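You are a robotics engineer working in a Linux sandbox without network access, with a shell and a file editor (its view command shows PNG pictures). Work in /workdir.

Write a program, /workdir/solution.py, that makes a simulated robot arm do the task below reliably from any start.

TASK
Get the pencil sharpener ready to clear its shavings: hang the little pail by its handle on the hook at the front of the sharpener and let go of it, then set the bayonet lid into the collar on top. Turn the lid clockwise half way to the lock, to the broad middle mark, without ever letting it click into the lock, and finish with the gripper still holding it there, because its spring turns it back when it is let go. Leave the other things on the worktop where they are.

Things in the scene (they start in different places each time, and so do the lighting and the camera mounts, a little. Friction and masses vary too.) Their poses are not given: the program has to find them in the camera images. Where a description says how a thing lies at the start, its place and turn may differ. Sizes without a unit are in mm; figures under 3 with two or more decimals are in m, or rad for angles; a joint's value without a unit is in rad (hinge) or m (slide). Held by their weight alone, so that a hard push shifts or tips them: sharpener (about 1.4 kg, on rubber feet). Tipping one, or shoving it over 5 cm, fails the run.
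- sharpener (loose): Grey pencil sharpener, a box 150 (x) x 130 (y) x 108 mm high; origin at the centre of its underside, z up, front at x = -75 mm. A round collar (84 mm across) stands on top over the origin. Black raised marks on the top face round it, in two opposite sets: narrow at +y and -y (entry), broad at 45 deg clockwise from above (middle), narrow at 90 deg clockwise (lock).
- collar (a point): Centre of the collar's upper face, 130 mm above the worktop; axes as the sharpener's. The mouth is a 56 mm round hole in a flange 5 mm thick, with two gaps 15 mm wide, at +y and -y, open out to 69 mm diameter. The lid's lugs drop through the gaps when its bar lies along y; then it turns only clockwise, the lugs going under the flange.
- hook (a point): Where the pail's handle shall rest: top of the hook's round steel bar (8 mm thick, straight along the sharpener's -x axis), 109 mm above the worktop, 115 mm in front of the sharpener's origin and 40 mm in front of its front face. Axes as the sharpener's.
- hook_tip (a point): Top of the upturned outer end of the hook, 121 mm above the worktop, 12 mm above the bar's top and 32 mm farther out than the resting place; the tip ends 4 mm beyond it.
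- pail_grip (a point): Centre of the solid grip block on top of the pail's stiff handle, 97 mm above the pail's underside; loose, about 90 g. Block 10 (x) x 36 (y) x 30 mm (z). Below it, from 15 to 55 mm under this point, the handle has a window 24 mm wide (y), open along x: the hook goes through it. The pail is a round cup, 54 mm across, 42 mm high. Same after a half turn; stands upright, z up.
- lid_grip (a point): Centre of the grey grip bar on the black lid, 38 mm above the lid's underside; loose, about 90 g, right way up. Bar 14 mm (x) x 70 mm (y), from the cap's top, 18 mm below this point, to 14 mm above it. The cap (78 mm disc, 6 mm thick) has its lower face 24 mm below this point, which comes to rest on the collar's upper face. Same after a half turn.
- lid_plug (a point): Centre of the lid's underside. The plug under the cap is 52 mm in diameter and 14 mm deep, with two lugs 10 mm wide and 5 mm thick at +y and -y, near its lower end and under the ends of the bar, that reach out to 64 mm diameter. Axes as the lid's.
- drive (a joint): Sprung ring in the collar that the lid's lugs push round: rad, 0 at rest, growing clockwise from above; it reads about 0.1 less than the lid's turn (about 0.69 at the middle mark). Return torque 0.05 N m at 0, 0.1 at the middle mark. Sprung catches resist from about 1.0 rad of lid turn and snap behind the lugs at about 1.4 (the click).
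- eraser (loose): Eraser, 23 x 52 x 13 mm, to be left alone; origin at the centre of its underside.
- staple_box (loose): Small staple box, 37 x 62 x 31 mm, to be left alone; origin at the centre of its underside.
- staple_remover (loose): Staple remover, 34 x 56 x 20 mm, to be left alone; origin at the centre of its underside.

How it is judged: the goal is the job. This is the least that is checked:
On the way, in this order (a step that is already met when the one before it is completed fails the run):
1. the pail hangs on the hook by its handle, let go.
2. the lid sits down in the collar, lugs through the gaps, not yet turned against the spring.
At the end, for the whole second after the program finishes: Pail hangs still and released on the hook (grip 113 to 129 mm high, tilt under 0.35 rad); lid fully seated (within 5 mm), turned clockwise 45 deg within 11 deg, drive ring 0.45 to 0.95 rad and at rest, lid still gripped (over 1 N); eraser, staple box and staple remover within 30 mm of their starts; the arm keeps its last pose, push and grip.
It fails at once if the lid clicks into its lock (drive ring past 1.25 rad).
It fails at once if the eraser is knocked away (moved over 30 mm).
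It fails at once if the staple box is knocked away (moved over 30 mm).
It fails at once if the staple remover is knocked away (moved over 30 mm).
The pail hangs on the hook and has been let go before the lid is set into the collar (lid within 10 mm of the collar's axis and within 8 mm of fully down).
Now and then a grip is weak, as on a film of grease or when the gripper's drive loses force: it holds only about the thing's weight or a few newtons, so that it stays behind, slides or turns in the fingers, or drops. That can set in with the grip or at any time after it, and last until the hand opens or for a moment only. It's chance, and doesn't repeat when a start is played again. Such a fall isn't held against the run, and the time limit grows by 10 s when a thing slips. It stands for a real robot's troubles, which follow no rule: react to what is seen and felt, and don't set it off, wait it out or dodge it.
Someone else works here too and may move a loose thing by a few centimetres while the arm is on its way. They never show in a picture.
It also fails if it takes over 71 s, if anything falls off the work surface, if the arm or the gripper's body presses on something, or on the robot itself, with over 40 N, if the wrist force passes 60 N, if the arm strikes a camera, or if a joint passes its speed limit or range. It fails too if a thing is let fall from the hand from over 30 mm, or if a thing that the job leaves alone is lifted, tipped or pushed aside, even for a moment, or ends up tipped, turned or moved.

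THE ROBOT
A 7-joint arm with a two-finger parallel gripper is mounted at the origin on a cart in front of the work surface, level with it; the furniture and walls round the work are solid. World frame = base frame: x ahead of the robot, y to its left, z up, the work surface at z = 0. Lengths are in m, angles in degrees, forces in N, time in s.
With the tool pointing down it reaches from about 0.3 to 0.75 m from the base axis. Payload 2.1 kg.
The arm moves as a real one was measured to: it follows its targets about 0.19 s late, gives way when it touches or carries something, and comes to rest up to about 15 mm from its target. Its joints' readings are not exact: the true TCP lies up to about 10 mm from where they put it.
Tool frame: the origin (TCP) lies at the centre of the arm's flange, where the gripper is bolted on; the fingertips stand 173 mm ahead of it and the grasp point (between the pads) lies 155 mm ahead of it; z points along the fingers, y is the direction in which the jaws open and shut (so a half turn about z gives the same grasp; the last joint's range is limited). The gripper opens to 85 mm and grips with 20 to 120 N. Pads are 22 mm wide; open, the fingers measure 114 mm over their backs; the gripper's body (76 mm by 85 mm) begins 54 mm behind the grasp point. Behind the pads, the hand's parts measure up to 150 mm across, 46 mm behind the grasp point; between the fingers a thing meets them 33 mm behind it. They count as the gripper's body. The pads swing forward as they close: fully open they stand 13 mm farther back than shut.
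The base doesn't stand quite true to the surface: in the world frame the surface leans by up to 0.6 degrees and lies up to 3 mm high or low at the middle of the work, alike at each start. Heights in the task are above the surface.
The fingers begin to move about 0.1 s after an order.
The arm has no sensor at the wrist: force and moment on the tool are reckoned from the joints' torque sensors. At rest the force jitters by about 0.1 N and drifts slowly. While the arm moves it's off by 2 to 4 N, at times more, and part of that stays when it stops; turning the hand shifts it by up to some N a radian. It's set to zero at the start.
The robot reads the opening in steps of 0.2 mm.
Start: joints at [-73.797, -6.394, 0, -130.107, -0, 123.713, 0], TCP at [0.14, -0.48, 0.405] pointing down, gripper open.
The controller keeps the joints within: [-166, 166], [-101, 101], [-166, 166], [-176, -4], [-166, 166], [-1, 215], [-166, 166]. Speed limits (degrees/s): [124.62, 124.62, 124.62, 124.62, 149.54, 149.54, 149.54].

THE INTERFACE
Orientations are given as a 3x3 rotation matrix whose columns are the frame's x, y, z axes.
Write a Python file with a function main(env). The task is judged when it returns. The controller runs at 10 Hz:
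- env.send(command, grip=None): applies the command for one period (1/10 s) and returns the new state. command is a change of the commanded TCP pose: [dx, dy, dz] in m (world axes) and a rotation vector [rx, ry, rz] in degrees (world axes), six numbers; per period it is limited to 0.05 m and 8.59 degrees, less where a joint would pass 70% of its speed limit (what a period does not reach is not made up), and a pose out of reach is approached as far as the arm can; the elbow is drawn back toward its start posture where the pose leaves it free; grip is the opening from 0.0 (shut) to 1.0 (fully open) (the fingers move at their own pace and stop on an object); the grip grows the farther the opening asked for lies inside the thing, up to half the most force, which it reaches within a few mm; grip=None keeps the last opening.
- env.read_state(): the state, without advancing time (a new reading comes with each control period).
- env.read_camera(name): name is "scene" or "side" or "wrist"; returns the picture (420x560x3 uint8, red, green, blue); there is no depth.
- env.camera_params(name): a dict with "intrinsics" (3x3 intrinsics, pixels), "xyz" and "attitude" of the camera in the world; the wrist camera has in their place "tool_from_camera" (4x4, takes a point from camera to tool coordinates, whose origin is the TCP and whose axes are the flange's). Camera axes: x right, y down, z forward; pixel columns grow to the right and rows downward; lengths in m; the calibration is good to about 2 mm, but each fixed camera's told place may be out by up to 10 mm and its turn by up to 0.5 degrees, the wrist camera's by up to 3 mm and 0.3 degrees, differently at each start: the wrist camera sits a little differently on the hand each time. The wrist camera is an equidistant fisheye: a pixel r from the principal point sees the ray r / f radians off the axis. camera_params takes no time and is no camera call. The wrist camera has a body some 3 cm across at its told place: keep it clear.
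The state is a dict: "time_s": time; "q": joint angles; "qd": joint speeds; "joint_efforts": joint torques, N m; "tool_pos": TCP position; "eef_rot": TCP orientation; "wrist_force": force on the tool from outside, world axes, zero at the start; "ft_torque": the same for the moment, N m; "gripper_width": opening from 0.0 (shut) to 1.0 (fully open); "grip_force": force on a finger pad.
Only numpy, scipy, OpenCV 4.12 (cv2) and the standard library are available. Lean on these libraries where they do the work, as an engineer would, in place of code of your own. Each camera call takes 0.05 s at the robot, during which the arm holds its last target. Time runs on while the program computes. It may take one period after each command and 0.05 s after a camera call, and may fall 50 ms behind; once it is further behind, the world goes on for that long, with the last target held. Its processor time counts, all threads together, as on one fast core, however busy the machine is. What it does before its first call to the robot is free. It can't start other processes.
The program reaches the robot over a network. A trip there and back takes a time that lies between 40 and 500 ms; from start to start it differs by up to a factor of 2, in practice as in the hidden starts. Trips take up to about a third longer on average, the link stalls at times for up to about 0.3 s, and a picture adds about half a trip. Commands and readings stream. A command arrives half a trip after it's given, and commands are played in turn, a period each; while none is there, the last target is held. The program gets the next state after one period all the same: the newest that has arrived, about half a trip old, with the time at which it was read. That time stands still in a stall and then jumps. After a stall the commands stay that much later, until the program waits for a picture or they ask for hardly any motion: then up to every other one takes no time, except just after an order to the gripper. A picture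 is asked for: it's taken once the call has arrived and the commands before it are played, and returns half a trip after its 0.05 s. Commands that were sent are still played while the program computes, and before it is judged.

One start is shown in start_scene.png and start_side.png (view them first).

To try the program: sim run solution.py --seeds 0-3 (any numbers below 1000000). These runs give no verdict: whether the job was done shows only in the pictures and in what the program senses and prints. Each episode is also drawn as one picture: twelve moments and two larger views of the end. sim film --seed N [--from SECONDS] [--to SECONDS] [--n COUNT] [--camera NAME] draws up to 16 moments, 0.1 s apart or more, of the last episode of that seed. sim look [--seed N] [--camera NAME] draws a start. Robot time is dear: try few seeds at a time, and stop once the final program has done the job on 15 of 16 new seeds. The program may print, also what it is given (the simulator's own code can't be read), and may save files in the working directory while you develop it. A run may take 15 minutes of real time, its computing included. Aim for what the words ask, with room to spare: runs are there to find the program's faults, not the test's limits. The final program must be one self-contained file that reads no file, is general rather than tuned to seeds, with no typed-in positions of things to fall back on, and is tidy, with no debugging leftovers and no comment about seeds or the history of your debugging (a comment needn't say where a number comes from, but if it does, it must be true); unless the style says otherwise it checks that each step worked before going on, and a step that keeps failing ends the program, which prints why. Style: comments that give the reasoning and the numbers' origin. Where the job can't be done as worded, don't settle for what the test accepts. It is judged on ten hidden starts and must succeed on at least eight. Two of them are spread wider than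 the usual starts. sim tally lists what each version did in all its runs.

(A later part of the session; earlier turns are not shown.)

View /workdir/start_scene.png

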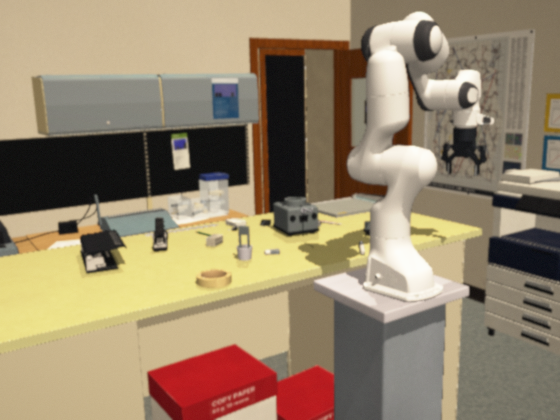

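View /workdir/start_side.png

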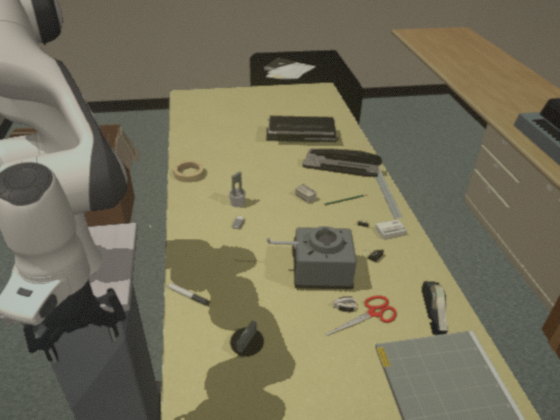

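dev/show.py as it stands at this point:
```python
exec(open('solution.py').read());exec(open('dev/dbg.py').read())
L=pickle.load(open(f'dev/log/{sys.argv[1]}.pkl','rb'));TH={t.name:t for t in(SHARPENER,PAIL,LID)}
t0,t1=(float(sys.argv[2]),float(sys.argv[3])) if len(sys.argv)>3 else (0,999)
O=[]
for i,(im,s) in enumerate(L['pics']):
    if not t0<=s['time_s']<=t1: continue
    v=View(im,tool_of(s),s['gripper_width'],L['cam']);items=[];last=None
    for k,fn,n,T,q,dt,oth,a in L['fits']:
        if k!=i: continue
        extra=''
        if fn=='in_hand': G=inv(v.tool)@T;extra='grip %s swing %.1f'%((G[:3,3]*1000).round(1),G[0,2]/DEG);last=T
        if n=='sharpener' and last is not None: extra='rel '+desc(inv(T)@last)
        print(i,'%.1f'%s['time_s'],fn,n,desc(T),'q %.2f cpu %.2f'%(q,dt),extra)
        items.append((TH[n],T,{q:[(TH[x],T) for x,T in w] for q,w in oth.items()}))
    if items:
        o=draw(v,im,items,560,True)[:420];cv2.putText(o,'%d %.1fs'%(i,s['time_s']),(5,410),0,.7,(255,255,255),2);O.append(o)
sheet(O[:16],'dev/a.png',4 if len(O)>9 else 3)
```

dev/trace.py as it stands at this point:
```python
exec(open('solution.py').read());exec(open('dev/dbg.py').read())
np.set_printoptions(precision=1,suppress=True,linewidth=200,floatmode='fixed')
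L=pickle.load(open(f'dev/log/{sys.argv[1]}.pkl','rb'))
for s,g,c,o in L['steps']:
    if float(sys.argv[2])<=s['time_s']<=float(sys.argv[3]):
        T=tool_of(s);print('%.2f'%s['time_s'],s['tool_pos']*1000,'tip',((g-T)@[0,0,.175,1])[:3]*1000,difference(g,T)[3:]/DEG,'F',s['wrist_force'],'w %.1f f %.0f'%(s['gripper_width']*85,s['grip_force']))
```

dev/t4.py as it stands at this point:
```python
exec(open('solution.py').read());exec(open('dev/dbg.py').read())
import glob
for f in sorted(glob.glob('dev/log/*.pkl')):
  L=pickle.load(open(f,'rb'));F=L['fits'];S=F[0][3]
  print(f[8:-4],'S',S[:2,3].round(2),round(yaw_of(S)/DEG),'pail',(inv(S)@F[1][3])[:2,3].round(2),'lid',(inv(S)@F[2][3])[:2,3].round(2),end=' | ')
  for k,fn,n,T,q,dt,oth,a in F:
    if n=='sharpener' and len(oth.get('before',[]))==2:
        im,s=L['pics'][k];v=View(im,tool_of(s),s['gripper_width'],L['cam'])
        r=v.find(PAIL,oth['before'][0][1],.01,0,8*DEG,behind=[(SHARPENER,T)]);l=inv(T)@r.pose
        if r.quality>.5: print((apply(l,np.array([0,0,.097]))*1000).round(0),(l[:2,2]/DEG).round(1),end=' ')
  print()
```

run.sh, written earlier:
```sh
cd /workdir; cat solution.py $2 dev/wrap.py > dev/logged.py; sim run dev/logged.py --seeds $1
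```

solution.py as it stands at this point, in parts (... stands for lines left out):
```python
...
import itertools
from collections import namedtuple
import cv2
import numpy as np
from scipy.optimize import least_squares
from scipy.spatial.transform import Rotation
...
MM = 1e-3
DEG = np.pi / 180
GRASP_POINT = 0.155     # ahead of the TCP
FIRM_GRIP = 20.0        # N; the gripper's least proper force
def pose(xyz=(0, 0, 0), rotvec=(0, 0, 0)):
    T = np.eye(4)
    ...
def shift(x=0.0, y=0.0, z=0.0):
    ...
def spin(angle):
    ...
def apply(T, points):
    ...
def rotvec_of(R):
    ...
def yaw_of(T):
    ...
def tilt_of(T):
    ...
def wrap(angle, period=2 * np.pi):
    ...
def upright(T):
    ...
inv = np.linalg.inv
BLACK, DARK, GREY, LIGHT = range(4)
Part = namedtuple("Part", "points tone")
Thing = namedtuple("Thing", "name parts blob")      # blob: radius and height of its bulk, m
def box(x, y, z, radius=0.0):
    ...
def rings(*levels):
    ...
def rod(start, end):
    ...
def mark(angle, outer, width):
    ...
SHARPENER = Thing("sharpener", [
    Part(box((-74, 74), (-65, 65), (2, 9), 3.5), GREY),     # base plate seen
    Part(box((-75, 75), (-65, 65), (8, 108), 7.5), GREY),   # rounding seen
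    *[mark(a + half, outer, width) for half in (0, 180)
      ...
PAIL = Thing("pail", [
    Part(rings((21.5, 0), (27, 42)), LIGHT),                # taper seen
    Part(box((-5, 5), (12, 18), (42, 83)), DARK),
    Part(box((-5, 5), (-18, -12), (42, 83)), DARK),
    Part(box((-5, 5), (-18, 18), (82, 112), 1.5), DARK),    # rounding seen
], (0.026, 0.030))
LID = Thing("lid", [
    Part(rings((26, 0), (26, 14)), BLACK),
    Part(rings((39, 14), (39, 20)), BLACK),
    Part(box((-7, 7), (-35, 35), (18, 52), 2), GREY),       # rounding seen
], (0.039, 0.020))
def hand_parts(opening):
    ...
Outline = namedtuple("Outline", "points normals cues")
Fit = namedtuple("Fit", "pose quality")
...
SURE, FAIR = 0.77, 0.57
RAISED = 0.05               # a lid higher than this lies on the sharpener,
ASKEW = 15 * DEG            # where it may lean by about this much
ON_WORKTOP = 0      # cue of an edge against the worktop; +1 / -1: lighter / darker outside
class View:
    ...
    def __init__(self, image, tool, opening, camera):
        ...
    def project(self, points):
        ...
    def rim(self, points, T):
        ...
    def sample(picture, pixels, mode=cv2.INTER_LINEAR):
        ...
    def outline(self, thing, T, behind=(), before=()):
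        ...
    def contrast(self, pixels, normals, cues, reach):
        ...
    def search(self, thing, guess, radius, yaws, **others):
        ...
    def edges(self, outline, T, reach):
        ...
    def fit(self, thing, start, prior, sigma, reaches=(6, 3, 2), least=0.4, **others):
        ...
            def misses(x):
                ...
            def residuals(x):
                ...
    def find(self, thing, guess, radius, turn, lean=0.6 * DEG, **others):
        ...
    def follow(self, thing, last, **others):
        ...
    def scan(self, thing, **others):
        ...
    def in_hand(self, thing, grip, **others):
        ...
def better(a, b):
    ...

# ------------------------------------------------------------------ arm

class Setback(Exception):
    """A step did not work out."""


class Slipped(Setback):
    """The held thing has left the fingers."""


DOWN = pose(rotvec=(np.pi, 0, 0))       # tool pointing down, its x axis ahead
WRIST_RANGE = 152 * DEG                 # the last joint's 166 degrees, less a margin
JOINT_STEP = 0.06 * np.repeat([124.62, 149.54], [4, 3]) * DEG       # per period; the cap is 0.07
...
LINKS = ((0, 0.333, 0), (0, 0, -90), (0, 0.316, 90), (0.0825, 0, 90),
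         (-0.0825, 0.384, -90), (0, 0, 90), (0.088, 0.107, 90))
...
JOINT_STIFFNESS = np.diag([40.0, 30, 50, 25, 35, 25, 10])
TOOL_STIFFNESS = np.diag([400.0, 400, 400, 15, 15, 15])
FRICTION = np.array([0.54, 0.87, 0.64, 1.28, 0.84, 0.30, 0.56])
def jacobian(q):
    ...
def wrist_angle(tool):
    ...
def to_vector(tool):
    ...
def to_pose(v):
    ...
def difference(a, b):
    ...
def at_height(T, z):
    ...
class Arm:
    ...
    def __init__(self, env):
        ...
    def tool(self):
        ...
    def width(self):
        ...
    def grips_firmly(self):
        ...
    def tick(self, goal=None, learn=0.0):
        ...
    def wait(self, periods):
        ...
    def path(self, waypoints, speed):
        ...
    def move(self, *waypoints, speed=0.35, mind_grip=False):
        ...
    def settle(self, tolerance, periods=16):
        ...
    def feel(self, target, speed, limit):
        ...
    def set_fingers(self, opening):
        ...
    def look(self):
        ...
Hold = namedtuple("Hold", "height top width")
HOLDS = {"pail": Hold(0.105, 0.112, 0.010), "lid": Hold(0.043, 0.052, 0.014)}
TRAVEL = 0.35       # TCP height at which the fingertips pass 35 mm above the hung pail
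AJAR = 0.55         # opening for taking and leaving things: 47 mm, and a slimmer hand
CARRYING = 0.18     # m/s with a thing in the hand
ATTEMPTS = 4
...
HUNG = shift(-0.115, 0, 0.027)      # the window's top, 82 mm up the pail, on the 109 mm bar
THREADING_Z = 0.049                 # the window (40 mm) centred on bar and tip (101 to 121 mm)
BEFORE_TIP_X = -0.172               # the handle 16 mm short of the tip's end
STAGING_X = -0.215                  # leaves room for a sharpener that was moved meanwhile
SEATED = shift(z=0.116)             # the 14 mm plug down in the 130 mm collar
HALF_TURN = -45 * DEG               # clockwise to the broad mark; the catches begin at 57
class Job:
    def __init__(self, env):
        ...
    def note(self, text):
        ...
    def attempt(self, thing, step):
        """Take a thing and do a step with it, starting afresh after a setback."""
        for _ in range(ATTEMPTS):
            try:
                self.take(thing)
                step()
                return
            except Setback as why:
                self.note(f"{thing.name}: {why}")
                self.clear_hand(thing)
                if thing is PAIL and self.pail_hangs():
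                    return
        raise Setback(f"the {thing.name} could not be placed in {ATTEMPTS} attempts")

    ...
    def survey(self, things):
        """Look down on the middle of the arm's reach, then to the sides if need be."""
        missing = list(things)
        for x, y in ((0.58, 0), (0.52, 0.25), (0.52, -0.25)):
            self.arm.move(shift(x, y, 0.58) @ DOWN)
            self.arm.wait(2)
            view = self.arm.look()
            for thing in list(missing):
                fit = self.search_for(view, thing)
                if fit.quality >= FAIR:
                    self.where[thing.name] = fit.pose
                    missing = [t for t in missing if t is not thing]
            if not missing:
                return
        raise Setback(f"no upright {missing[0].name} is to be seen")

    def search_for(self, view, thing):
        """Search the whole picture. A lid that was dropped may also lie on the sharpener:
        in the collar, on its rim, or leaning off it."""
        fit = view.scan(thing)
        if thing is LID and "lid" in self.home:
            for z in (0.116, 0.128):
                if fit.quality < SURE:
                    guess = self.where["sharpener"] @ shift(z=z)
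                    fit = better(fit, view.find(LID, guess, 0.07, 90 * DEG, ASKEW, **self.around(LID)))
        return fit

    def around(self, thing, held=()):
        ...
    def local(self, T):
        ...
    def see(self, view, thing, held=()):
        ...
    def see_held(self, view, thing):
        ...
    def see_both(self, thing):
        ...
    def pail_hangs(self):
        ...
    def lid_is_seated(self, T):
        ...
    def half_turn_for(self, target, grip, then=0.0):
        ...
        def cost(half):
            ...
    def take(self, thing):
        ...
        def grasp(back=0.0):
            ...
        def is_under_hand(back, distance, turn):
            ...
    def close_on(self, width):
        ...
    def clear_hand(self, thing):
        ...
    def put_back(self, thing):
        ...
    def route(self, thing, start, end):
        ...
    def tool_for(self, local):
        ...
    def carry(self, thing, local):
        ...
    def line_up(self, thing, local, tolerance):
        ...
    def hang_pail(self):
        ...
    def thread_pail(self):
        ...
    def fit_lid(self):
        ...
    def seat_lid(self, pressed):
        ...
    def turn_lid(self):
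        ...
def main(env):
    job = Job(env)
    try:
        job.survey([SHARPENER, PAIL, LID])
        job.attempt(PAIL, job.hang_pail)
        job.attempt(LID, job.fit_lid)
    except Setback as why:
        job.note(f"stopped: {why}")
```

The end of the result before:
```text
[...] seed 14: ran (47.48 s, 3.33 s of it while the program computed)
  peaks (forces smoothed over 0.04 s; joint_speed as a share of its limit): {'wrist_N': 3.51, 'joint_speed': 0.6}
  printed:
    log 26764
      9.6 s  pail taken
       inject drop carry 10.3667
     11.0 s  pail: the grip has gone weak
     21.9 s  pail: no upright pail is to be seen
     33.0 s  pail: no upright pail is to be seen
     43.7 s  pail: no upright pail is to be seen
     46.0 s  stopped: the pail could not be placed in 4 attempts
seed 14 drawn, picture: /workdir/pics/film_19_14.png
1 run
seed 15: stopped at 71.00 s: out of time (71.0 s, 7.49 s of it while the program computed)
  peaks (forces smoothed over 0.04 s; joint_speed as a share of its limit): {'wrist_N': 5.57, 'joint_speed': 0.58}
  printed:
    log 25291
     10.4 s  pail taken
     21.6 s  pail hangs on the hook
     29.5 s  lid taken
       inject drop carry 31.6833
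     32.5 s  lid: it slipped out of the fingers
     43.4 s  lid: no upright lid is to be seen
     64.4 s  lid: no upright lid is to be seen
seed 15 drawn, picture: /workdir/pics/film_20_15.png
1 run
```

```bash
cd /workdir; python3 dev/show.py 26764 11 22; cp dev/a.png dev/b.png; python3 dev/show.py 25291 32 72; python3 dev/trace.py 26764 10.2 12.5; sim film --seed 14 --from 10.2 --to 12 --n 16 --camera wrist; sim film --seed 15 --from 31.5 --to 33.2 --n 16 --camera side
```

View /workdir/dev/b.png

View /workdir/dev/a.png

```text
4 14.3 follow pail   428.6  -204.8    1.6 yaw   32.7 tilt  -0.0  -0.0 q 0.22 cpu 0.31 
4 14.3 scan pail   362.2  -217.0    0.3 yaw   53.0 tilt   0.0   0.0 q 0.28 cpu 0.75 
5 17.0 scan pail   698.7  -188.2   -0.4 yaw   64.6 tilt  -0.0  -0.0 q 0.35 cpu 0.75 
6 19.0 scan pail   575.1   354.9    0.1 yaw  -35.2 tilt  -0.0   0.0 q 0.36 cpu 0.81 
7 21.9 scan pail   712.3   201.7    0.2 yaw  -11.0 tilt  -0.0  -0.0 q 0.29 cpu 0.49 
12 36.1 follow lid   603.1     2.1    1.7 yaw    5.9 tilt   0.0  -0.0 q 0.23 cpu 0.26 
12 36.1 scan lid   455.8    20.2   -1.9 yaw   24.0 tilt  -0.1  -0.0 q 0.25 cpu 0.63 
12 36.1 find lid   538.6   -63.7  123.5 yaw  -88.7 tilt   2.7  -0.2 q 0.18 cpu 0.54 
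12 36.1 find lid   570.7   -47.8  136.7 yaw   74.6 tilt  19.9  -8.3 q 0.31 cpu 0.98 
13 38.7 scan lid   531.4    73.6   -0.3 yaw  -74.5 tilt   0.0  -0.0 q 0.47 cpu 0.56 
13 38.7 find lid   567.6   -36.8  124.7 yaw  -59.9 tilt  13.5 -12.5 q 0.42 cpu 0.19 
13 38.7 find lid   602.3   -33.2  136.9 yaw   20.0 tilt   3.4   0.3 q 0.30 cpu 0.20 
14 40.6 scan lid   528.1    63.5   -0.1 yaw  -50.7 tilt  -0.0   0.0 q 0.43 cpu 0.56 
14 40.6 find lid   566.9   -29.4  125.5 yaw  -33.8 tilt  -0.1   5.6 q 0.55 cpu 0.17 
14 40.6 find lid   563.4   -21.6  136.5 yaw  -54.8 tilt   1.2   3.3 q 0.55 cpu 0.18 
15 43.4 scan lid   674.6   188.7   -0.2 yaw    9.8 tilt   0.0  -0.0 q 0.45 cpu 0.60 
15 43.4 find lid   569.1   -62.8  123.3 yaw   42.6 tilt   9.8  -3.0 q 0.56 cpu 0.26 
15 43.4 find lid   566.6   -70.4  135.0 yaw   22.6 tilt   7.6   4.0 q 0.46 cpu 0.27 
16 47.9 follow lid   602.4    -1.3    3.1 yaw   19.0 tilt  -0.0  -0.0 q 0.26 cpu 0.36 
16 47.9 scan lid   232.4   129.5   -0.0 yaw   66.7 tilt  -0.0  -0.0 q 0.33 cpu 0.52 
16 47.9 find lid   508.0   -27.6  123.2 yaw   39.5 tilt   0.3   9.6 q 0.26 cpu 0.47 
16 47.9 find lid   571.6   -47.1  136.5 yaw   81.8 tilt  18.5 -10.5 q 0.35 cpu 0.70 
17 50.5 scan lid   531.6    73.3    0.0 yaw  -75.0 tilt   0.0  -0.0 q 0.46 cpu 0.57 
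17 50.5 find lid   567.4   -37.8  124.4 yaw  -61.6 tilt  14.7 -10.5 q 0.41 cpu 0.17 
17 50.5 find lid   602.7   -33.7  136.9 yaw   19.3 tilt   2.4   0.2 q 0.30 cpu 0.20 
18 52.4 scan lid   527.4    63.1   -0.5 yaw  -84.4 tilt  -0.0   0.0 q 0.48 cpu 0.63 
18 52.4 find lid   567.4   -29.4  125.5 yaw  -33.6 tilt  -1.0   5.4 q 0.54 cpu 0.22 
18 52.4 find lid   564.1   -22.2  136.0 yaw  -27.7 tilt  -0.1   3.9 q 0.54 cpu 0.25 
19 55.1 scan lid   673.5   187.4   -0.4 yaw    8.3 tilt   0.0   0.0 q 0.40 cpu 0.71 
19 55.1 find lid   569.9   -63.5  123.3 yaw   42.5 tilt   8.4  -1.6 q 0.58 cpu 0.18 
19 55.1 find lid   565.9   -69.9  136.1 yaw   13.1 tilt   9.6   1.5 q 0.50 cpu 0.17 
20 57.4 follow lid   540.2   -48.5  123.2 yaw   46.7 tilt   7.9  -2.0 q 0.20 cpu 0.39 
20 57.4 scan lid   671.7   196.9   -1.2 yaw   12.4 tilt  -0.0   0.0 q 0.39 cpu 0.54 
20 57.4 find lid   600.8   -49.8  124.0 yaw  -48.4 tilt   0.2   3.8 q 0.20 cpu 0.33 
20 57.4 find lid   597.5   -45.6  135.3 yaw  -53.8 tilt   1.1   1.0 q 0.24 cpu 0.35 
21 59.9 scan lid   529.1    71.5   -0.3 yaw  -73.3 tilt   0.0  -0.0 q 0.46 cpu 0.48 
21 59.9 find lid   564.5   -44.0  124.0 yaw  -19.3 tilt  -2.3   1.0 q 0.25 cpu 0.19 
21 59.9 find lid   602.9   -33.4  137.6 yaw   20.6 tilt   2.1   2.1 q 0.31 cpu 0.18 
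22 61.8 scan lid   527.8    63.3   -0.4 yaw  -85.4 tilt  -0.0  -0.0 q 0.47 cpu 0.57 
22 61.8 find lid   590.5    18.4  123.8 yaw   67.8 tilt  11.2   2.0 q 0.44 cpu 0.18 
22 61.8 find lid   563.3   -22.1  136.4 yaw  -87.8 tilt   2.0   4.4 q 0.54 cpu 0.18 
23 64.4 scan lid   674.2   187.8   -0.2 yaw    7.3 tilt   0.0  -0.0 q 0.45 cpu 0.76 
23 64.4 find lid   569.2   -63.2  123.2 yaw   41.4 tilt   9.2  -1.8 q 0.56 cpu 0.28 
23 64.4 find lid   566.7   -70.6  135.1 yaw   22.8 tilt   7.2   4.6 q 0.53 cpu 0.17 
24 68.7 follow lid   543.4   -48.9  124.5 yaw   71.2 tilt   8.4  -4.2 q 0.27 cpu 0.36 
24 68.7 scan lid   670.5   198.1   -0.5 yaw   12.6 tilt  -0.0  -0.0 q 0.36 cpu 0.65 
24 68.7 find lid   595.0   -65.9  125.4 yaw  -54.3 tilt   2.8   1.5 q 0.19 cpu 0.48 
24 68.7 find lid   597.6   -45.2  136.1 yaw  -53.4 tilt  -0.1   0.7 q 0.22 cpu 0.37 
10.26 [ 566.2 -221.6  307.9] tip [-52.1  -7.0  10.2] [ 0.6  0.1 14.2] F [ 1.7  1.2 -0.7] w 9.0 f 60
10.37 [ 552.6 -226.0  311.4] tip [-55.4  -6.3   6.8] [ 0.6 -0.2 15.3] F [ 0.1  0.5 -1.0] w 9.0 f 60
10.46 [ 537.8 -230.5  312.8] tip [-57.2  -6.1   5.2] [ 0.4 -0.6 16.5] F [ 1.5  2.6 -1.5] w 9.0 f 60
10.57 [ 518.7 -235.9  313.5] tip [-52.2  -0.9   4.6] [ 0.1 -0.9 15.2] F [ 0.7  1.6 -0.8] w 9.5 f 32
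10.67 [ 500.7 -240.2  313.9] tip [-46.4   7.8   4.2] [-0.0 -1.1 13.0] F [ 0.4  1.7 -0.4] w 18.6 f 0
10.77 [ 483.6 -242.3  314.3] tip [-29.1   9.4   3.7] [-0.3 -1.1  8.0] F [-0.4  1.4 -1.3] w 18.8 f 0
10.87 [ 468.6 -240.7  314.7] tip [-14.1   7.5   3.4] [-0.4 -1.0  3.8] F [0.4 1.3 0.5] w 18.8 f 0
10.97 [ 458.1 -236.5  315.7] tip [-3.7  3.3  2.4] [-0.4 -1.0  1.5] F [ 0.0  2.7 -0.9] w 18.8 f 0
11.07 [ 453.6 -234.2  316.8] tip [ 4.1 -2.0 -1.2] [ 0.1  0.1 -0.8] F [ 0.4  2.0 -0.8] w 18.1 f 0
11.17 [ 451.7 -233.2  317.6] tip [ 5.4 -3.2 -1.4] [ 0.1  0.2 -2.3] F [-1.2  1.8 -1.6] w 4.2 f 0
11.27 [ 451.9 -233.3  317.6] tip [-0.2  0.1  0.0] [0.0 0.0 0.1] F [-0.3  1.5 -1.6] w 0.0 f 0
11.37 [ 453.3 -234.0  317.4] tip [-1.8  0.9  0.2] [0.0 0.0 1.0] F [ 0.9  1.1 -1.5] w 0.0 f 0
11.40 [ 453.6 -234.2  317.3] tip [-2.1  1.0  0.3] [0.0 0.0 1.0] F [ 1.2  1.1 -1.5] w 0.0 f 0
11.57 [ 453.5 -234.1  317.1] tip [-1.9  0.9  0.5] [0.0 0.0 0.6] F [ 0.7  1.0 -0.9] w 15.7 f 0
11.67 [ 453.2 -233.9  316.6] tip [-1.3  0.7  1.0] [-0.0 -0.0  0.3] F [ 0.8  1.0 -1.2] w 29.4 f 0
11.77 [ 452.6 -233.6  315.8] tip [-0.5  0.2  1.8] [-0.1 -0.1  0.1] F [ 0.6  1.1 -1.4] w 44.2 f 0
11.87 [ 452.3 -233.5  315.4] tip [-0.1 -0.0  2.2] [-0.1 -0.2  0.1] F [ 0.6  1.2 -1.6] w 46.7 f 0
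11.97 [ 452.3 -233.5  315.3] tip [ 0.0 -0.0  2.3] [-0.1 -0.2  0.0] F [ 0.7  1.1 -1.7] w 46.7 f 0
12.07 [ 452.3 -233.5  315.4] tip [-0.0 -0.0  6.2] [-0.1 -0.2  0.0] F [ 0.8  1.1 -1.7] w 46.7 f 0
12.17 [ 452.3 -233.5  315.5] tip [-0.0 -0.0 14.1] [-0.1 -0.2  0.0] F [ 0.7  1.2 -1.8] w 46.7 f 0
12.27 [ 452.3 -233.5  316.4] tip [-0.3  0.1 25.2] [-0.1 -0.1  0.0] F [ 0.7  1.1 -1.9] w 46.7 f 0
12.37 [ 452.7 -233.7  319.9] tip [-0.9  0.4 35.7] [-0.0 -0.0  0.0] F [ 0.3  1.1 -0.7] w 46.7 f 0
12.47 [ 453.6 -234.2  327.7] tip [-1.7  1.0 41.9] [-0.0 -0.1  0.0] F [ 1.4  2.1 -1.4] w 46.7 f 0
picture: /workdir/pics/part_0_14.png
picture: /workdir/pics/part_1_15.png
```

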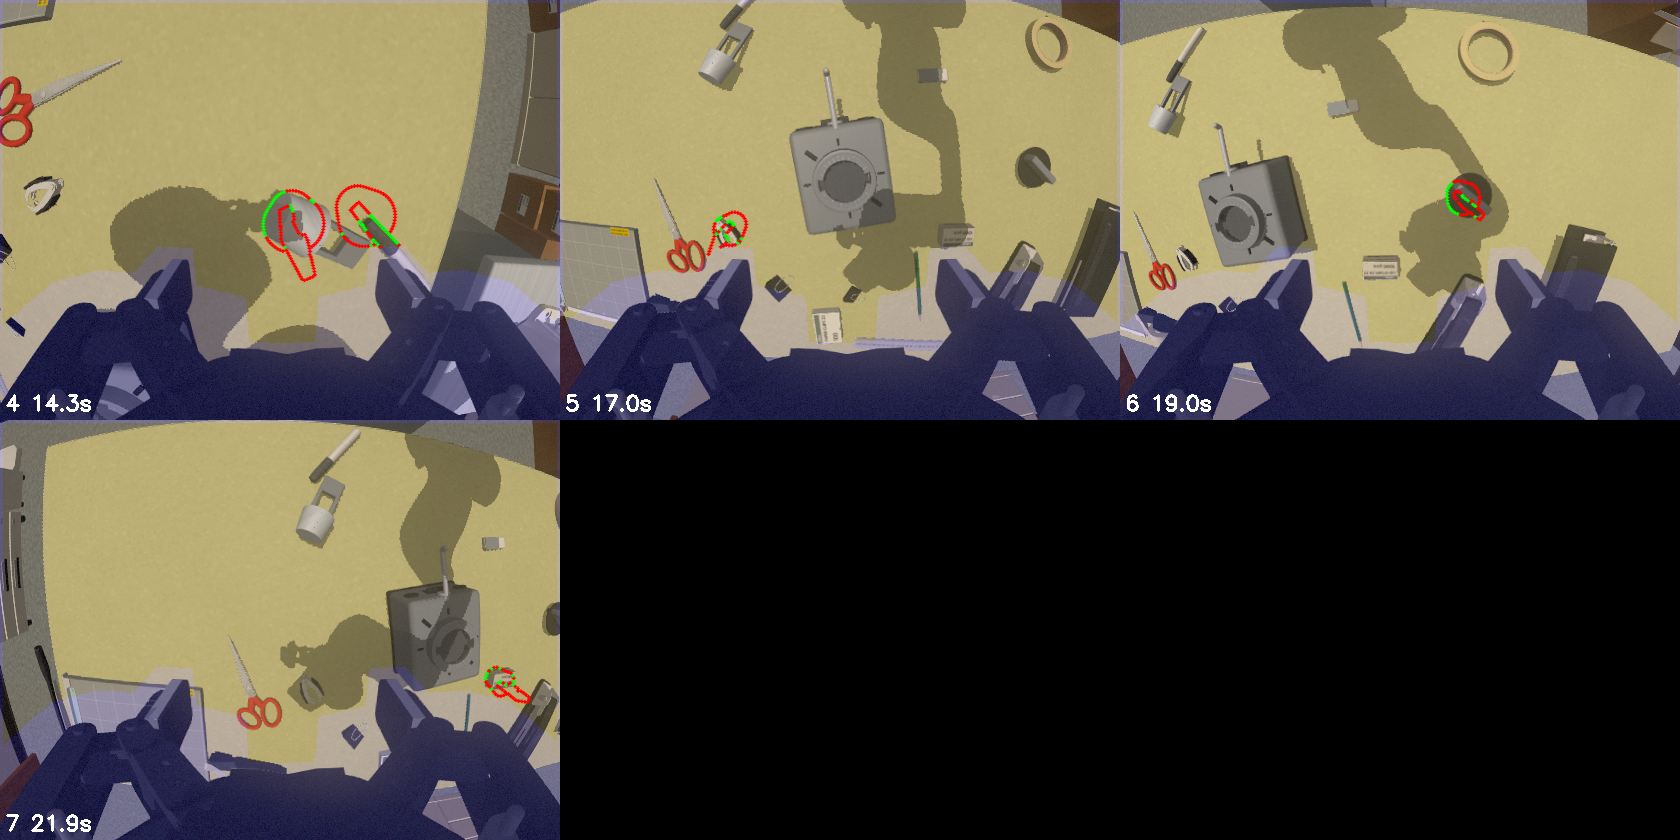

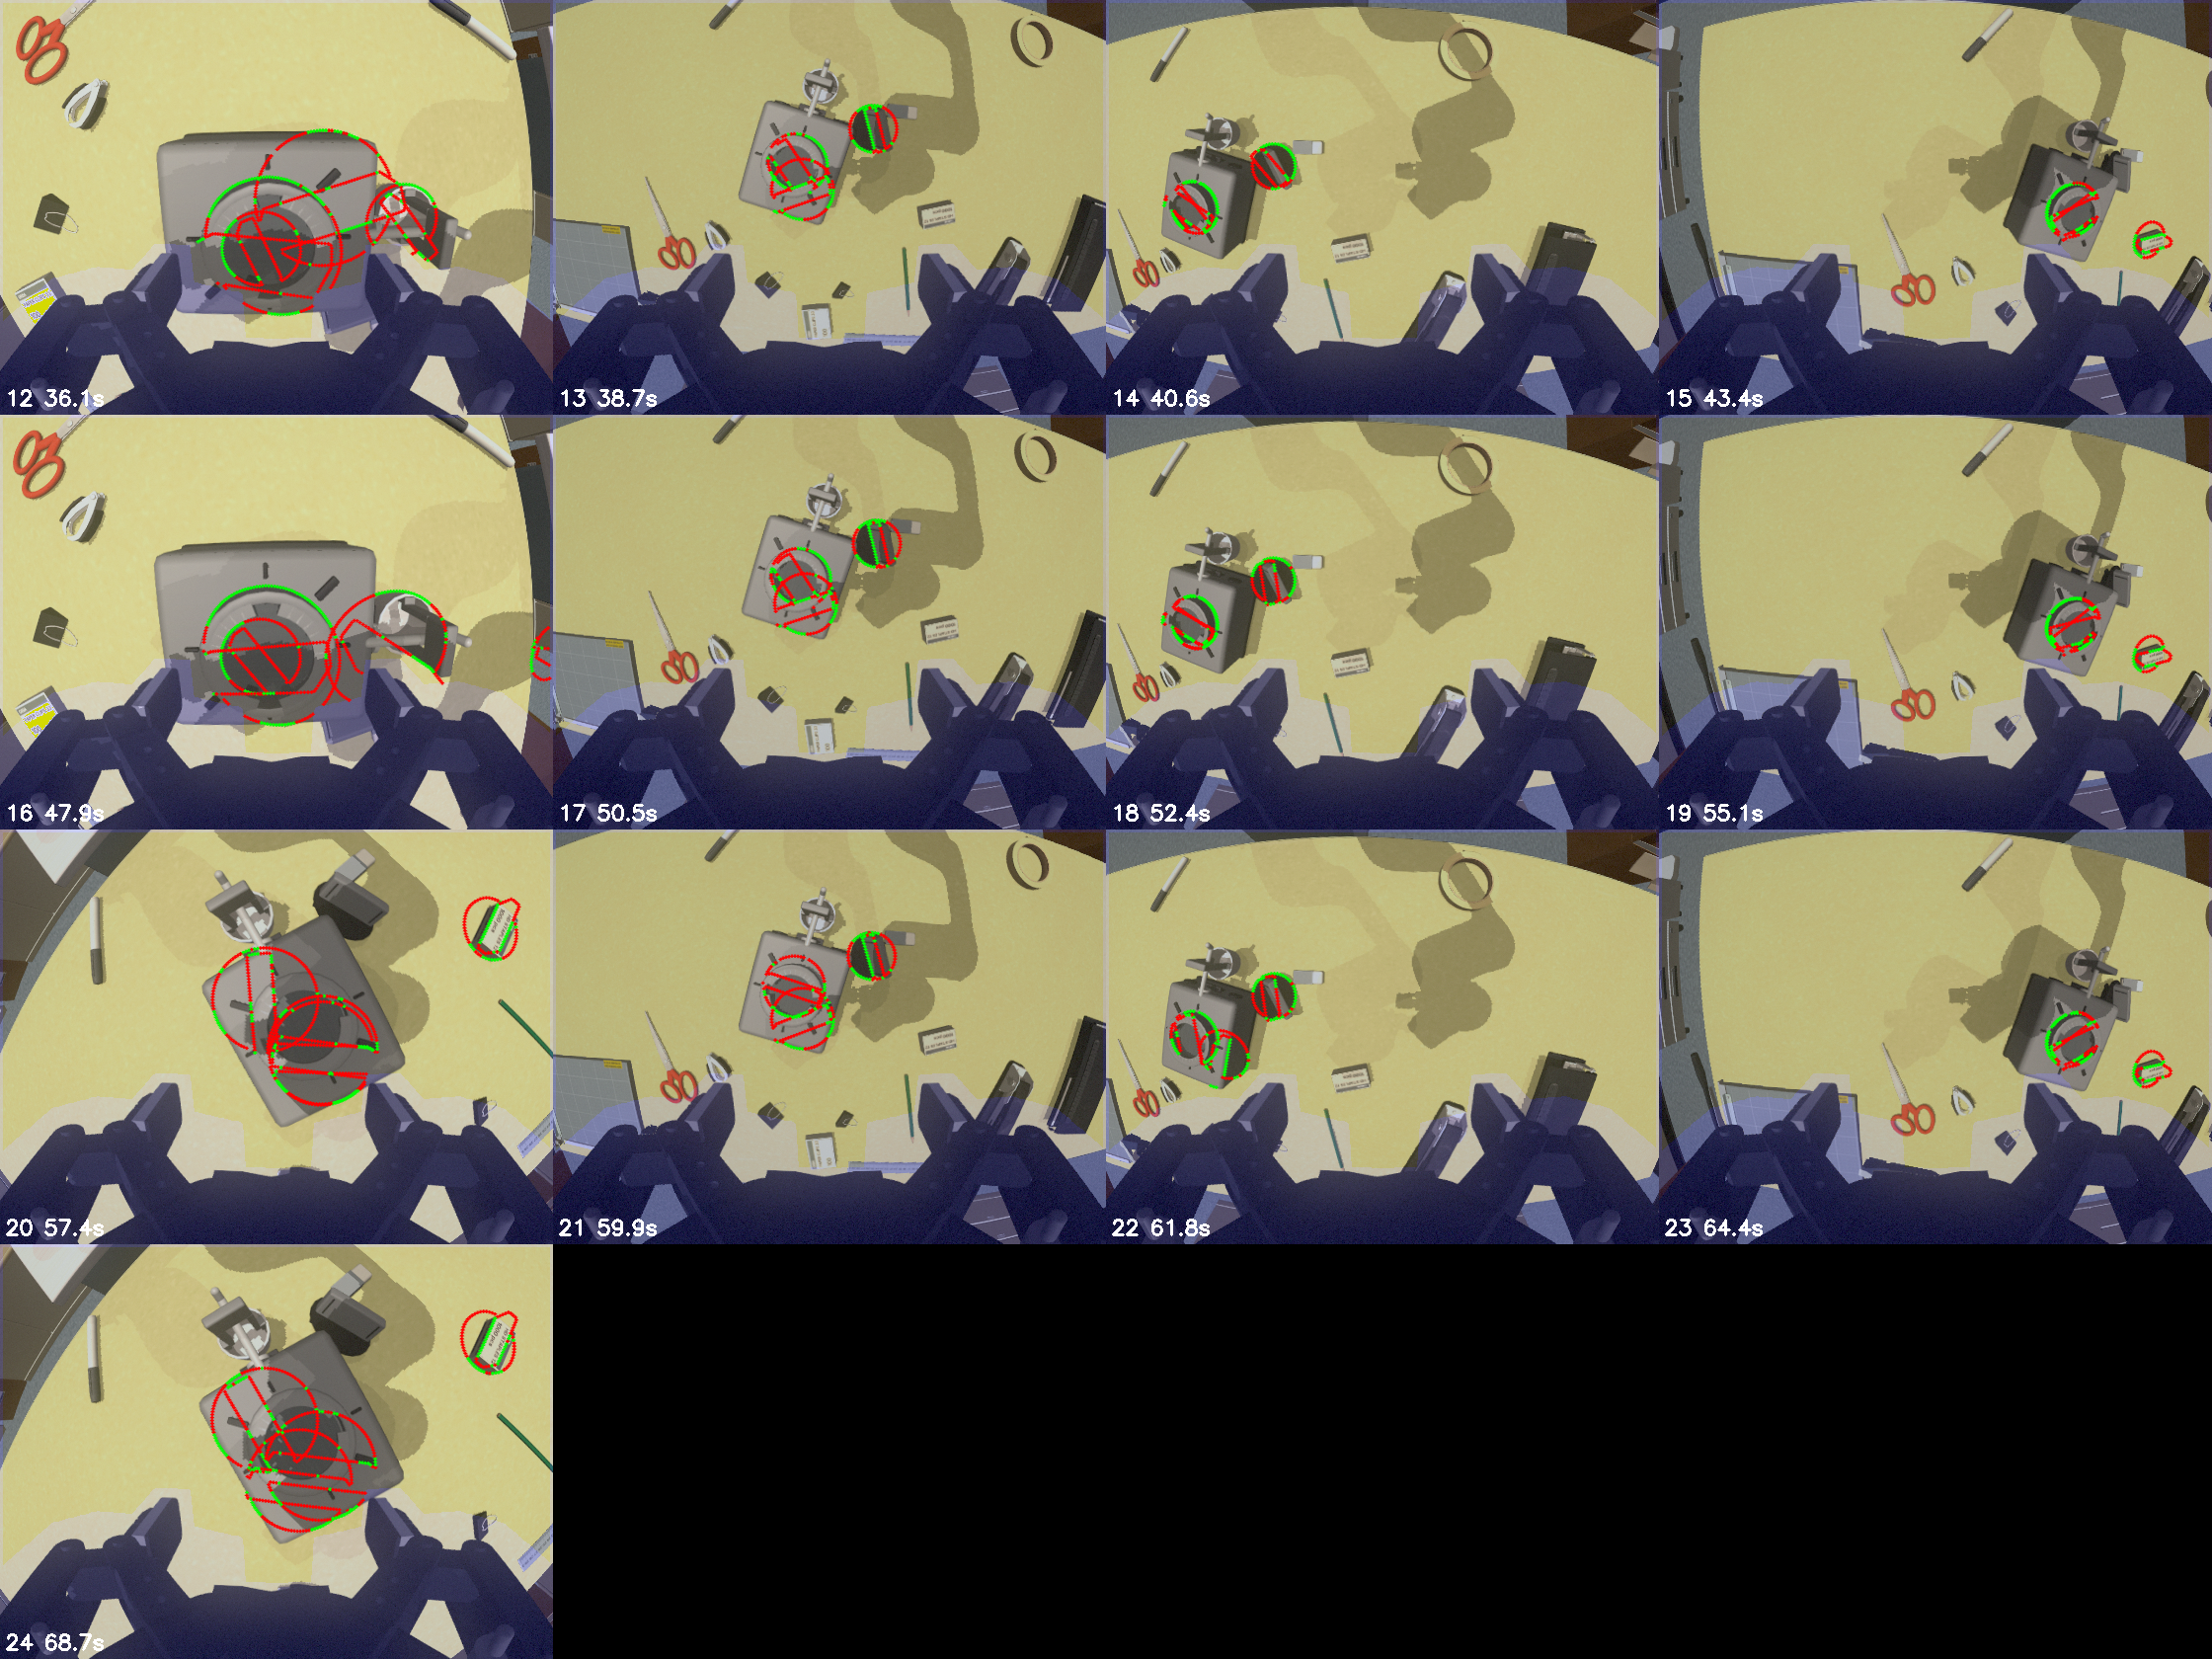

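```bash
cd /workdir; python3 - <<'E'
s=open('solution.py').read()
def rep(a,b):
    global s
    assert s.count(a)==1,a
    s=s.replace(a,b)
rep('''                    fit = better(fit, view.find(LID, guess, 0.07, 90 * DEG, ASKEW, **self.around(LID)))
''','''                    on_top = view.find(LID, guess, 0.05, 90 * DEG, ASKEW, **self.around(LID))
                    if on_top.quality >= SURE:      # the empty collar is half a match already
                        fit = on_top
''')
rep('''class Slipped(Setback):''','''class Stuck(Exception):
    """The job can't go on."""


class Slipped(Setback):''')
rep('raise Setback(f"the {thing.name} could not be placed','raise Stuck(f"the {thing.name} could not be placed')
rep('raise Setback(f"no upright','raise Stuck(f"no upright')
rep('''    except Setback as why:
        job.note(f"stopped''','''    except Stuck as why:
        job.note(f"stopped''')
open('solution.py','w').write(s)
E
bash dev/run.sh 16-23 | grep -v "drawn\|printed"
```

```text
seed 16: ran (42.88 s, 1.67 s of it while the program computed)
  peaks (forces smoothed over 0.04 s; joint_speed as a share of its limit): {'wrist_N': 6.98, 'joint_speed': 0.55}; upsets: ['pail was moved 20 mm at 4.5 s']
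    log 38672
     11.3 s  pail taken
     22.9 s  pail hangs on the hook
     30.9 s  lid taken
     39.1 s  lid seated
     41.5 s  lid held at 43.9 degrees
seed 17: ran (39.59 s, 1.18 s of it while the program computed)
  peaks (forces smoothed over 0.04 s; joint_speed as a share of its limit): {'wrist_N': 5.83, 'joint_speed': 0.41}
    log 77557
     10.3 s  pail taken
     20.3 s  pail hangs on the hook
     27.1 s  lid taken
     35.8 s  lid seated
     38.2 s  lid held at 44.0 degrees
seed 18: ran (43.43 s, 1.74 s of it while the program computed)
  peaks (forces smoothed over 0.04 s; joint_speed as a share of its limit): {'wrist_N': 9.73, 'joint_speed': 0.38}; upsets: ['pail was moved 35 mm at 5.4 s']
    log 39122
     12.3 s  pail taken
     22.1 s  pail hangs on the hook
     29.8 s  lid taken
     39.5 s  lid seated
     41.9 s  lid held at 43.9 degrees
seed 19: ran (41.3 s, 0.81 s of it while the program computed)
  peaks (forces smoothed over 0.04 s; joint_speed as a share of its limit): {'wrist_N': 5.16, 'joint_speed': 0.49}
    log 94019
     10.0 s  pail taken
     21.9 s  pail hangs on the hook
     28.9 s  lid taken
     37.6 s  lid seated
     39.9 s  lid held at 43.8 degrees
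seed 20: ran (53.02 s, 1.07 s of it while the program computed)
  peaks (forces smoothed over 0.04 s; joint_speed as a share of its limit): {'wrist_N': 4.54, 'joint_speed': 0.38}; upsets: ['pail was moved 26 mm at 4.6 s']
    log 87985
     11.2 s  pail taken
     21.2 s  pail hangs on the hook
     29.9 s  lid: it slipped out of the fingers
     39.1 s  lid taken
     49.2 s  lid seated
     51.7 s  lid held at 44.0 degrees
seed 21: ran (41.51 s, 0.8 s of it while the program computed)
  peaks (forces smoothed over 0.04 s; joint_speed as a share of its limit): {'wrist_N': 6.35, 'joint_speed': 0.38}
    log 66572
     10.3 s  pail taken
     21.0 s  pail hangs on the hook
     28.1 s  lid taken
     37.9 s  lid seated
     40.1 s  lid held at 44.1 degrees
seed 22: ran (42.77 s, 1.04 s of it while the program computed)
  peaks (forces smoothed over 0.04 s; joint_speed as a share of its limit): {'wrist_N': 4.79, 'joint_speed': 0.39}
    log 58083
     10.8 s  pail taken
     21.6 s  pail hangs on the hook
     28.9 s  lid taken
     38.9 s  lid seated
     41.4 s  lid held at 44.1 degrees
seed 23: ran (52.62 s, 0.76 s of it while the program computed)
  peaks (forces smoothed over 0.04 s; joint_speed as a share of its limit): {'wrist_N': 5.85, 'joint_speed': 0.38}; upsets: ['pail was moved 27 mm at 4.2 s']
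    log 21389
     11.4 s  pail taken
     11.8 s  pail: the grip has gone weak
     22.6 s  pail taken
     33.5 s  pail hangs on the hook
     40.8 s  lid taken
     48.9 s  lid seated
     51.2 s  lid held at 43.7 degrees
8 run
```

```bash
cd /workdir; python3 dev/trace.py 87985 27 31 | cut -c1-30,70-; python3 dev/show.py 87985 27 40 | cut -c1-150; python3 dev/trace.py 21389 10 17 | cut -c1-30,70- | awk 'NR%2'; python3 dev/trace.py 67794 10.5 17 | cut -c1-30,70- | awk 'NR%2'; python3 dev/t4.py | cut -c1-75 | tail -30
```

View /workdir/dev/a.png

```text
27.12 [522.8 292.0 211.5] tip [ -3.3 -10.6  -0.5] w 46.7 f 0
27.22 [522.8 292.5 207.1] tip .5 -8.9  0.5] w 46.7 f 0
27.32 [523.1 292.8 203.8] tip 3.8 -10.6   1.2] w 46.7 f 0
27.40 [523.6 292.8 202.5] tip .3 -9.6  1.1] w 46.7 f 0
27.52 [524.3 292.5 202.1] tip .8 -9.9  0.5] w 46.7 f 0
27.62 [524.8 292.6 202.5] tip -9.7  0.6] w 46.7 f 0
27.73 [524.7 292.9 202.5] tip -9.2  0.3] w 46.7 f 0
27.82 [524.6 293.0 202.5] tip -8.7  0.4] w 46.7 f 0
27.93 [524.6 293.0 202.5] tip -9.3  0.4] w 46.7 f 0
28.02 [524.7 292.9 202.5] tip .7 -9.5  0.4] w 46.7 f 0
28.12 [524.7 292.9 202.5] tip .4 -9.8  0.6] w 46.7 f 0
28.20 [524.7 292.9 202.5] tip .3 -9.5  0.7] w 46.7 f 0
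28.32 [524.8 292.6 202.4] tip .0 -9.9  1.5] w 46.7 f 0
28.41 [524.8 292.4 202.1] tip -9.7  1.5] w 46.7 f 0
28.50 [524.6 292.6 201.9] tip -9.0  1.3] w 36.1 f 0
28.62 [524.2 293.1 201.8] tip .0 -8.7  0.9] w 17.3 f 0
28.72 [524.2 293.3 202.1] tip .3 -9.0  0.1] w 13.1 f 59
28.80 [524.2 293.2 202.0] tip -9.2  1.7] w 13.1 f 59
28.93 [524.3 293.2 202.0] tip -9.4  3.3] w 13.1 f 59
29.02 [524.3 293.2 202.0] tip .2 -9.5  3.8] w 13.1 f 59
29.12 [524.3 293.1 202.0] tip .3 -9.1  3.9] w 13.1 f 59
29.23 [524.4 293.1 202.1] tip .4 -8.9  0.4] w 13.7 f 18
29.32 [524.4 293.2 202.5] tip .0 -8.9  0.3] w 13.9 f 9
29.38 [524.6 293.3 203.6] tip .1 -9.2  0.5] w 13.9 f 9
29.38 [524.6 293.3 203.6] tip .1 -9.2  0.5] w 13.9 f 9
29.62 [525.5 293.4 219.4] tip 3.6 -10.2   0.4] w 13.7 f 7
29.73 [525.7 293.4 226.4] tip 2.7 -10.2   0.3] w 13.5 f 8
29.82 [525.7 293.4 230.6] tip 2.8 -10.2   1.2] w 13.2 f 8
29.92 [525.9 293.1 233.3] tip .4 -9.9  1.4] w 2.3 f 0
30.02 [525.8 292.5 234.3] tip -9.4  1.2] w 0.0 f 0
30.12 [525.6 292.2 234.0] tip 0.3   0.5] w 0.0 f 0
30.13 [525.6 292.1 233.9] tip  -10.2   0.9] w 0.0 f 0
30.32 [525.2 292.3 233.7] tip  -10.3   0.6] w 0.0 f 0
30.41 [525.3 292.1 233.6] tip  -10.4   0.7] w 0.0 f 0
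30.52 [525.4 291.9 233.6] tip  -10.7   0.4] w 8.3 f 0
30.62 [525.4 291.9 233.6] tip  -10.4   0.5] w 23.2 f 0
30.71 [525.4 291.9 233.6] tip  -10.4   0.4] w 35.6 f 0
30.82 [525.4 291.9 233.6] tip  -10.9   0.6] w 46.7 f 0
30.92 [525.4 291.9 233.6] tip  -11.1   0.5] w 46.7 f 0
11 33.6 follow lid   525.1   293.5    2.1 yaw  -41.3 tilt  -0.2   0.2 q 0.99 cpu 0.04 
12 35.8 follow lid   523.6   295.1    3.3 yaw  -40.9 tilt  -0.5   0.4 q 0.99 cpu 0.04 
13 39.1 in_hand lid   523.9   295.0   34.7 yaw  -41.0 tilt  -0.2   0.2 q 0.99 cpu 0.03 grip [ -1.1  -0.6 198.8] swing 0.2
10.09 [630.3 347.2 266.7] tip .1  5.6 -1.0] w 9.0 f 60
10.29 [630.2 347.4 266.5] tip .8  4.5  0.1] w 9.8 f 10
10.49 [630.5 347.1 266.7] tip .0  5.4 -1.5] w 9.8 f 10
10.65 [632.0 347.3 269.9] tip .7  5.4 -1.1] w 9.8 f 10
10.89 [633.1 348.5 286.2] tip .9  4.9  0.0] w 9.8 f 10
11.09 [632.6 348.3 295.0] tip .4  4.5 -1.0] w 9.8 f 10
11.53 [631.7 348.1 295.8] tip .7  4.6 -0.0] w 9.8 f 10
11.72 [632.1 347.1 296.9] tip .4  4.7 -0.6] w 9.8 f 10
11.93 [631.8 347.3 299.2] tip .6  5.2 -0.0] w 9.8 f 10
12.12 [631.9 347.0 299.1] tip .5  5.5  0.1] w 9.8 f 10
12.32 [631.9 346.6 294.5] tip  5.0 -0.7] w 9.8 f 10
12.53 [631.5 346.5 287.9] tip  5.9 -1.1] w 9.8 f 10
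12.72 [631.5 346.6 284.0] tip  5.7 -1.4] w 9.8 f 10
12.78 [631.6 346.6 283.7] tip .0  5.9 -1.3] w 9.8 f 10
13.12 [631.5 346.6 281.2] tip [-8.8  6.4 -1.2] w 9.8 f 10
13.32 [631.7 346.7 277.1] tip [-9.1  5.1 -0.6] w 9.8 f 10
13.52 [631.9 346.6 269.2] tip .7  4.4 -1.3] w 9.8 f 10
13.72 [632.0 346.6 264.2] tip .2  4.4 -0.8] w 9.8 f 11
13.93 [632.2 346.7 264.2] tip .2  3.8 -1.5] w 9.8 f 11
14.12 [632.4 346.9 264.2] tip .2  4.0 -0.9] w 21.9 f 0
14.32 [632.5 347.1 264.4] tip .4  4.4 -1.3] w 46.7 f 0
14.51 [632.6 347.1 264.5] tip  4.5 -1.2] w 46.7 f 0
14.72 [632.6 347.1 264.5] tip  4.6 -1.3] w 46.7 f 0
14.93 [634.0 347.8 267.6] tip .7  4.9 -1.5] w 46.7 f 0
15.12 [636.1 348.8 284.2] tip .6  5.3 -2.2] w 46.7 f 0
15.32 [636.7 349.0 317.9] tip .9  6.2  1.4] w 46.7 f 0
15.52 [635.6 348.3 343.7] tip .4  5.8  1.2] w 46.7 f 0
15.72 [634.9 347.7 350.2] tip 0.0   5.8  -0.6] w 58.6 f 0
15.92 [634.7 347.7 349.9] tip 0.2   4.7  -0.6] w 84.6 f 0
16.12 [633.8 347.7 348.0] tip  5.1 -1.1] w 85.0 f 0
16.32 [633.6 347.6 347.5] tip .3  4.7 -0.9] w 85.0 f 0
16.52 [633.5 347.6 347.3] tip .2  4.7 -0.6] w 85.0 f 0
16.72 [633.0 347.4 347.1] tip .3  4.9 -1.2] w 85.0 f 0
10.53 [ 490.5 -368.6  269.4] t[ 3.7  0.3 -1.5] w 9.0 f 60
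10.73 [ 490.5 -368.5  277.7] t[ 3.9 -1.7 -0.4] w 9.0 f 60
11.16 [ 489.2 -367.6  276.8] t[ 4.0 -1.3 -1.1] w 9.0 f 60
11.37 [ 489.3 -367.6  284.2] t F [ 4.5 -0.9 -3.1] w 9.0 f 60
11.57 [ 485.8 -367.1  304.7] t F [ 4.1 -0.4 -1.8] w 9.0 f 60
11.76 [ 470.5 -364.9  326.9] t F [ 1.1 -1.8 -1.4] w 9.0 f 60
11.97 [ 449.0 -346.0  335.8] t F [ 1.9 -1.3  1.3] w 9.8 f 14
12.17 [ 442.3 -307.4  335.1] t[ 1.8  0.2 -1.6] w 8.7 f 64
12.37 [ 441.7 -282.1  336.0] t[ 1.6  0.6 -1.6] w 8.7 f 64
12.57 [ 439.5 -282.6  336.1] t F [ 1.5 -0.5 -1.3] w 8.7 f 64
12.77 [ 439.0 -293.6  335.3] t F [ 1.8  0.8 -0.8] w 8.7 f 64
12.96 [ 436.4 -315.5  336.8] t.1] F [ 3.3 -0.6 -1.2] w 8.7 f 64
13.17 [ 443.3 -343.3  340.4] t F [ 2.5 -1.6 -0.7] w 8.7 f 65
13.35 [ 461.1 -358.3  340.5] t[ 3.1 -2.0 -0.9] w 8.7 f 65
13.57 [ 481.1 -363.1  337.3] t[ 3.8 -0.8 -1.4] w 8.7 f 65
13.76 [ 486.2 -363.8  331.9] t F [ 4.1 -1.4 -1.1] w 8.7 f 65
13.97 [ 486.5 -364.1  317.6] t F [ 3.2 -1.3  1.1] w 8.7 f 65
14.16 [ 485.4 -363.2  294.1] t F [ 3.4 -0.7 -2.4] w 8.7 f 65
14.35 [ 485.3 -363.1  276.9] t[ 3.0 -0.9 -2.6] w 8.7 f 65
14.56 [ 485.7 -363.4  273.0] t[ 2.6 -0.8 -1.4] w 8.7 f 65
14.77 [ 486.7 -364.2  274.6] t[ 2.6 -1.5 -0.6] w 8.7 f 65
14.97 [ 486.9 -364.3  274.9] t[ 2.4 -1.1 -0.4] w 8.7 f 65
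15.17 [ 487.1 -364.4  275.1] t[ 2.2 -0.9 -0.6] w 8.7 f 65
15.26 [ 487.0 -364.4  274.7] t F [ 2.0 -0.5 -0.4] w 8.7 f 65
15.57 [ 486.1 -363.7  265.5] t[ 3.6 -1.1 -1.6] w 8.7 f 65
15.77 [ 486.2 -364.3  264.2] t[ 2.1 -0.2  3.7] w 8.7 f 65
15.97 [ 486.3 -364.4  264.1] t[ 1.7 -0.1  4.1] w 8.7 f 65
16.16 [ 486.6 -364.6  264.1] t[ 1.5 -0.4  4.0] w 8.7 f 65
16.36 [ 487.0 -364.9  261.1] t[ 3.5 -1.5 -0.3] w 28.1 f 0
16.56 [ 487.1 -365.0  256.7] t[ 4.7 -1.6  0.1] w 46.7 f 0
16.76 [ 487.1 -365.0  256.4] t[ 4.4 -1.3  0.7] w 46.7 f 0
16.97 [ 487.2 -365.0  256.5] t[ 4.1 -1.1  0.6] w 46.7 f 0
12638 S [ 0.68 -0.04] -11 pail [-0.3   0.16] lid [-0.19 -0.2 ] | [-121.    
14217 S [ 0.62 -0.02] -6 pail [-0.13 -0.33] lid [-0.16  0.38] | [-120.    4
17536 S [ 0.59 -0.  ] -13 pail [-0.14  0.29] lid [ 0.04 -0.16] | [-120.    
21389 S [ 0.64 -0.06] -16 pail [-0.12  0.36] lid [-0.08 -0.2 ] | [-120.   -
25291 S [ 0.58 -0.05] -18 pail [-0.09 -0.28] lid [-0.19  0.23] | 
26764 S [0.59 0.01] 10 pail [-0.06 -0.23] lid [0.05 0.36] | 
38672 S [ 0.6  -0.13] -7 pail [-0.08  0.39] lid [-0.03 -0.18] | [-121.   -5
39122 S [ 0.67 -0.08] -17 pail [-0.17 -0.2 ] lid [-0.12  0.28] | [-119.    
41527 S [ 0.65 -0.06] -16 pail [-0.15  0.36] lid [-0.12 -0.17] | [-118.    
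4184 S [ 0.65 -0.09] -19 pail [-0.24  0.23] lid [-0.08 -0.26] | 
46812 S [ 0.59 -0.13] -14 pail [-0.26  0.41] lid [-0.14 -0.19] | 
58083 S [0.7 0. ] 3 pail [-0.32 -0.36] lid [-0.3   0.24] | [-121.    0.  12
66572 S [ 0.67 -0.05] -16 pail [-0.03 -0.24] lid [-0.27  0.22] | [-120.    
67636 S [0.6  0.09] -16 pail [-0.13  0.24] lid [ 0.07 -0.38] | [-121.   -0.
67794 S [0.69 0.01] -9 pail [-0.15 -0.41] lid [-0.28  0.14] | [-120.    2. 
70328 S [ 0.64 -0.08] -18 pail [-0.05 -0.27] lid [-0.19  0.32] | [-120.    
74405 S [ 0.6  -0.07] -10 pail [-0.21  0.39] lid [-0.02 -0.3 ] | [-117.   -
76578 S [0.59 0.04] 8 pail [-0.28 -0.32] lid [0.05 0.33] | [-121.    3.  12
77557 S [ 0.58 -0.01] -7 pail [-0.09 -0.2 ] lid [-0.14  0.21] | [-120.    4
79360 S [ 0.65 -0.02] 13 pail [-0.12  0.22] lid [-0.23 -0.25] | 
84086 S [ 0.55 -0.1 ] 8 pail [-0.14 -0.1 ] lid [-0.1   0.33] | [-119.    2.
87985 S [ 0.62 -0.08] -1 pail [-0.15 -0.27] lid [-0.09  0.37] | [-121.    2
94019 S [0.64 0.04] -17 pail [-0.15 -0.44] lid [-0.23  0.23] | [-120.   -1.
98178 S [ 0.68 -0.01] 1 pail [-0.29  0.31] lid [-0.12 -0.25] | [-121.    1.
```

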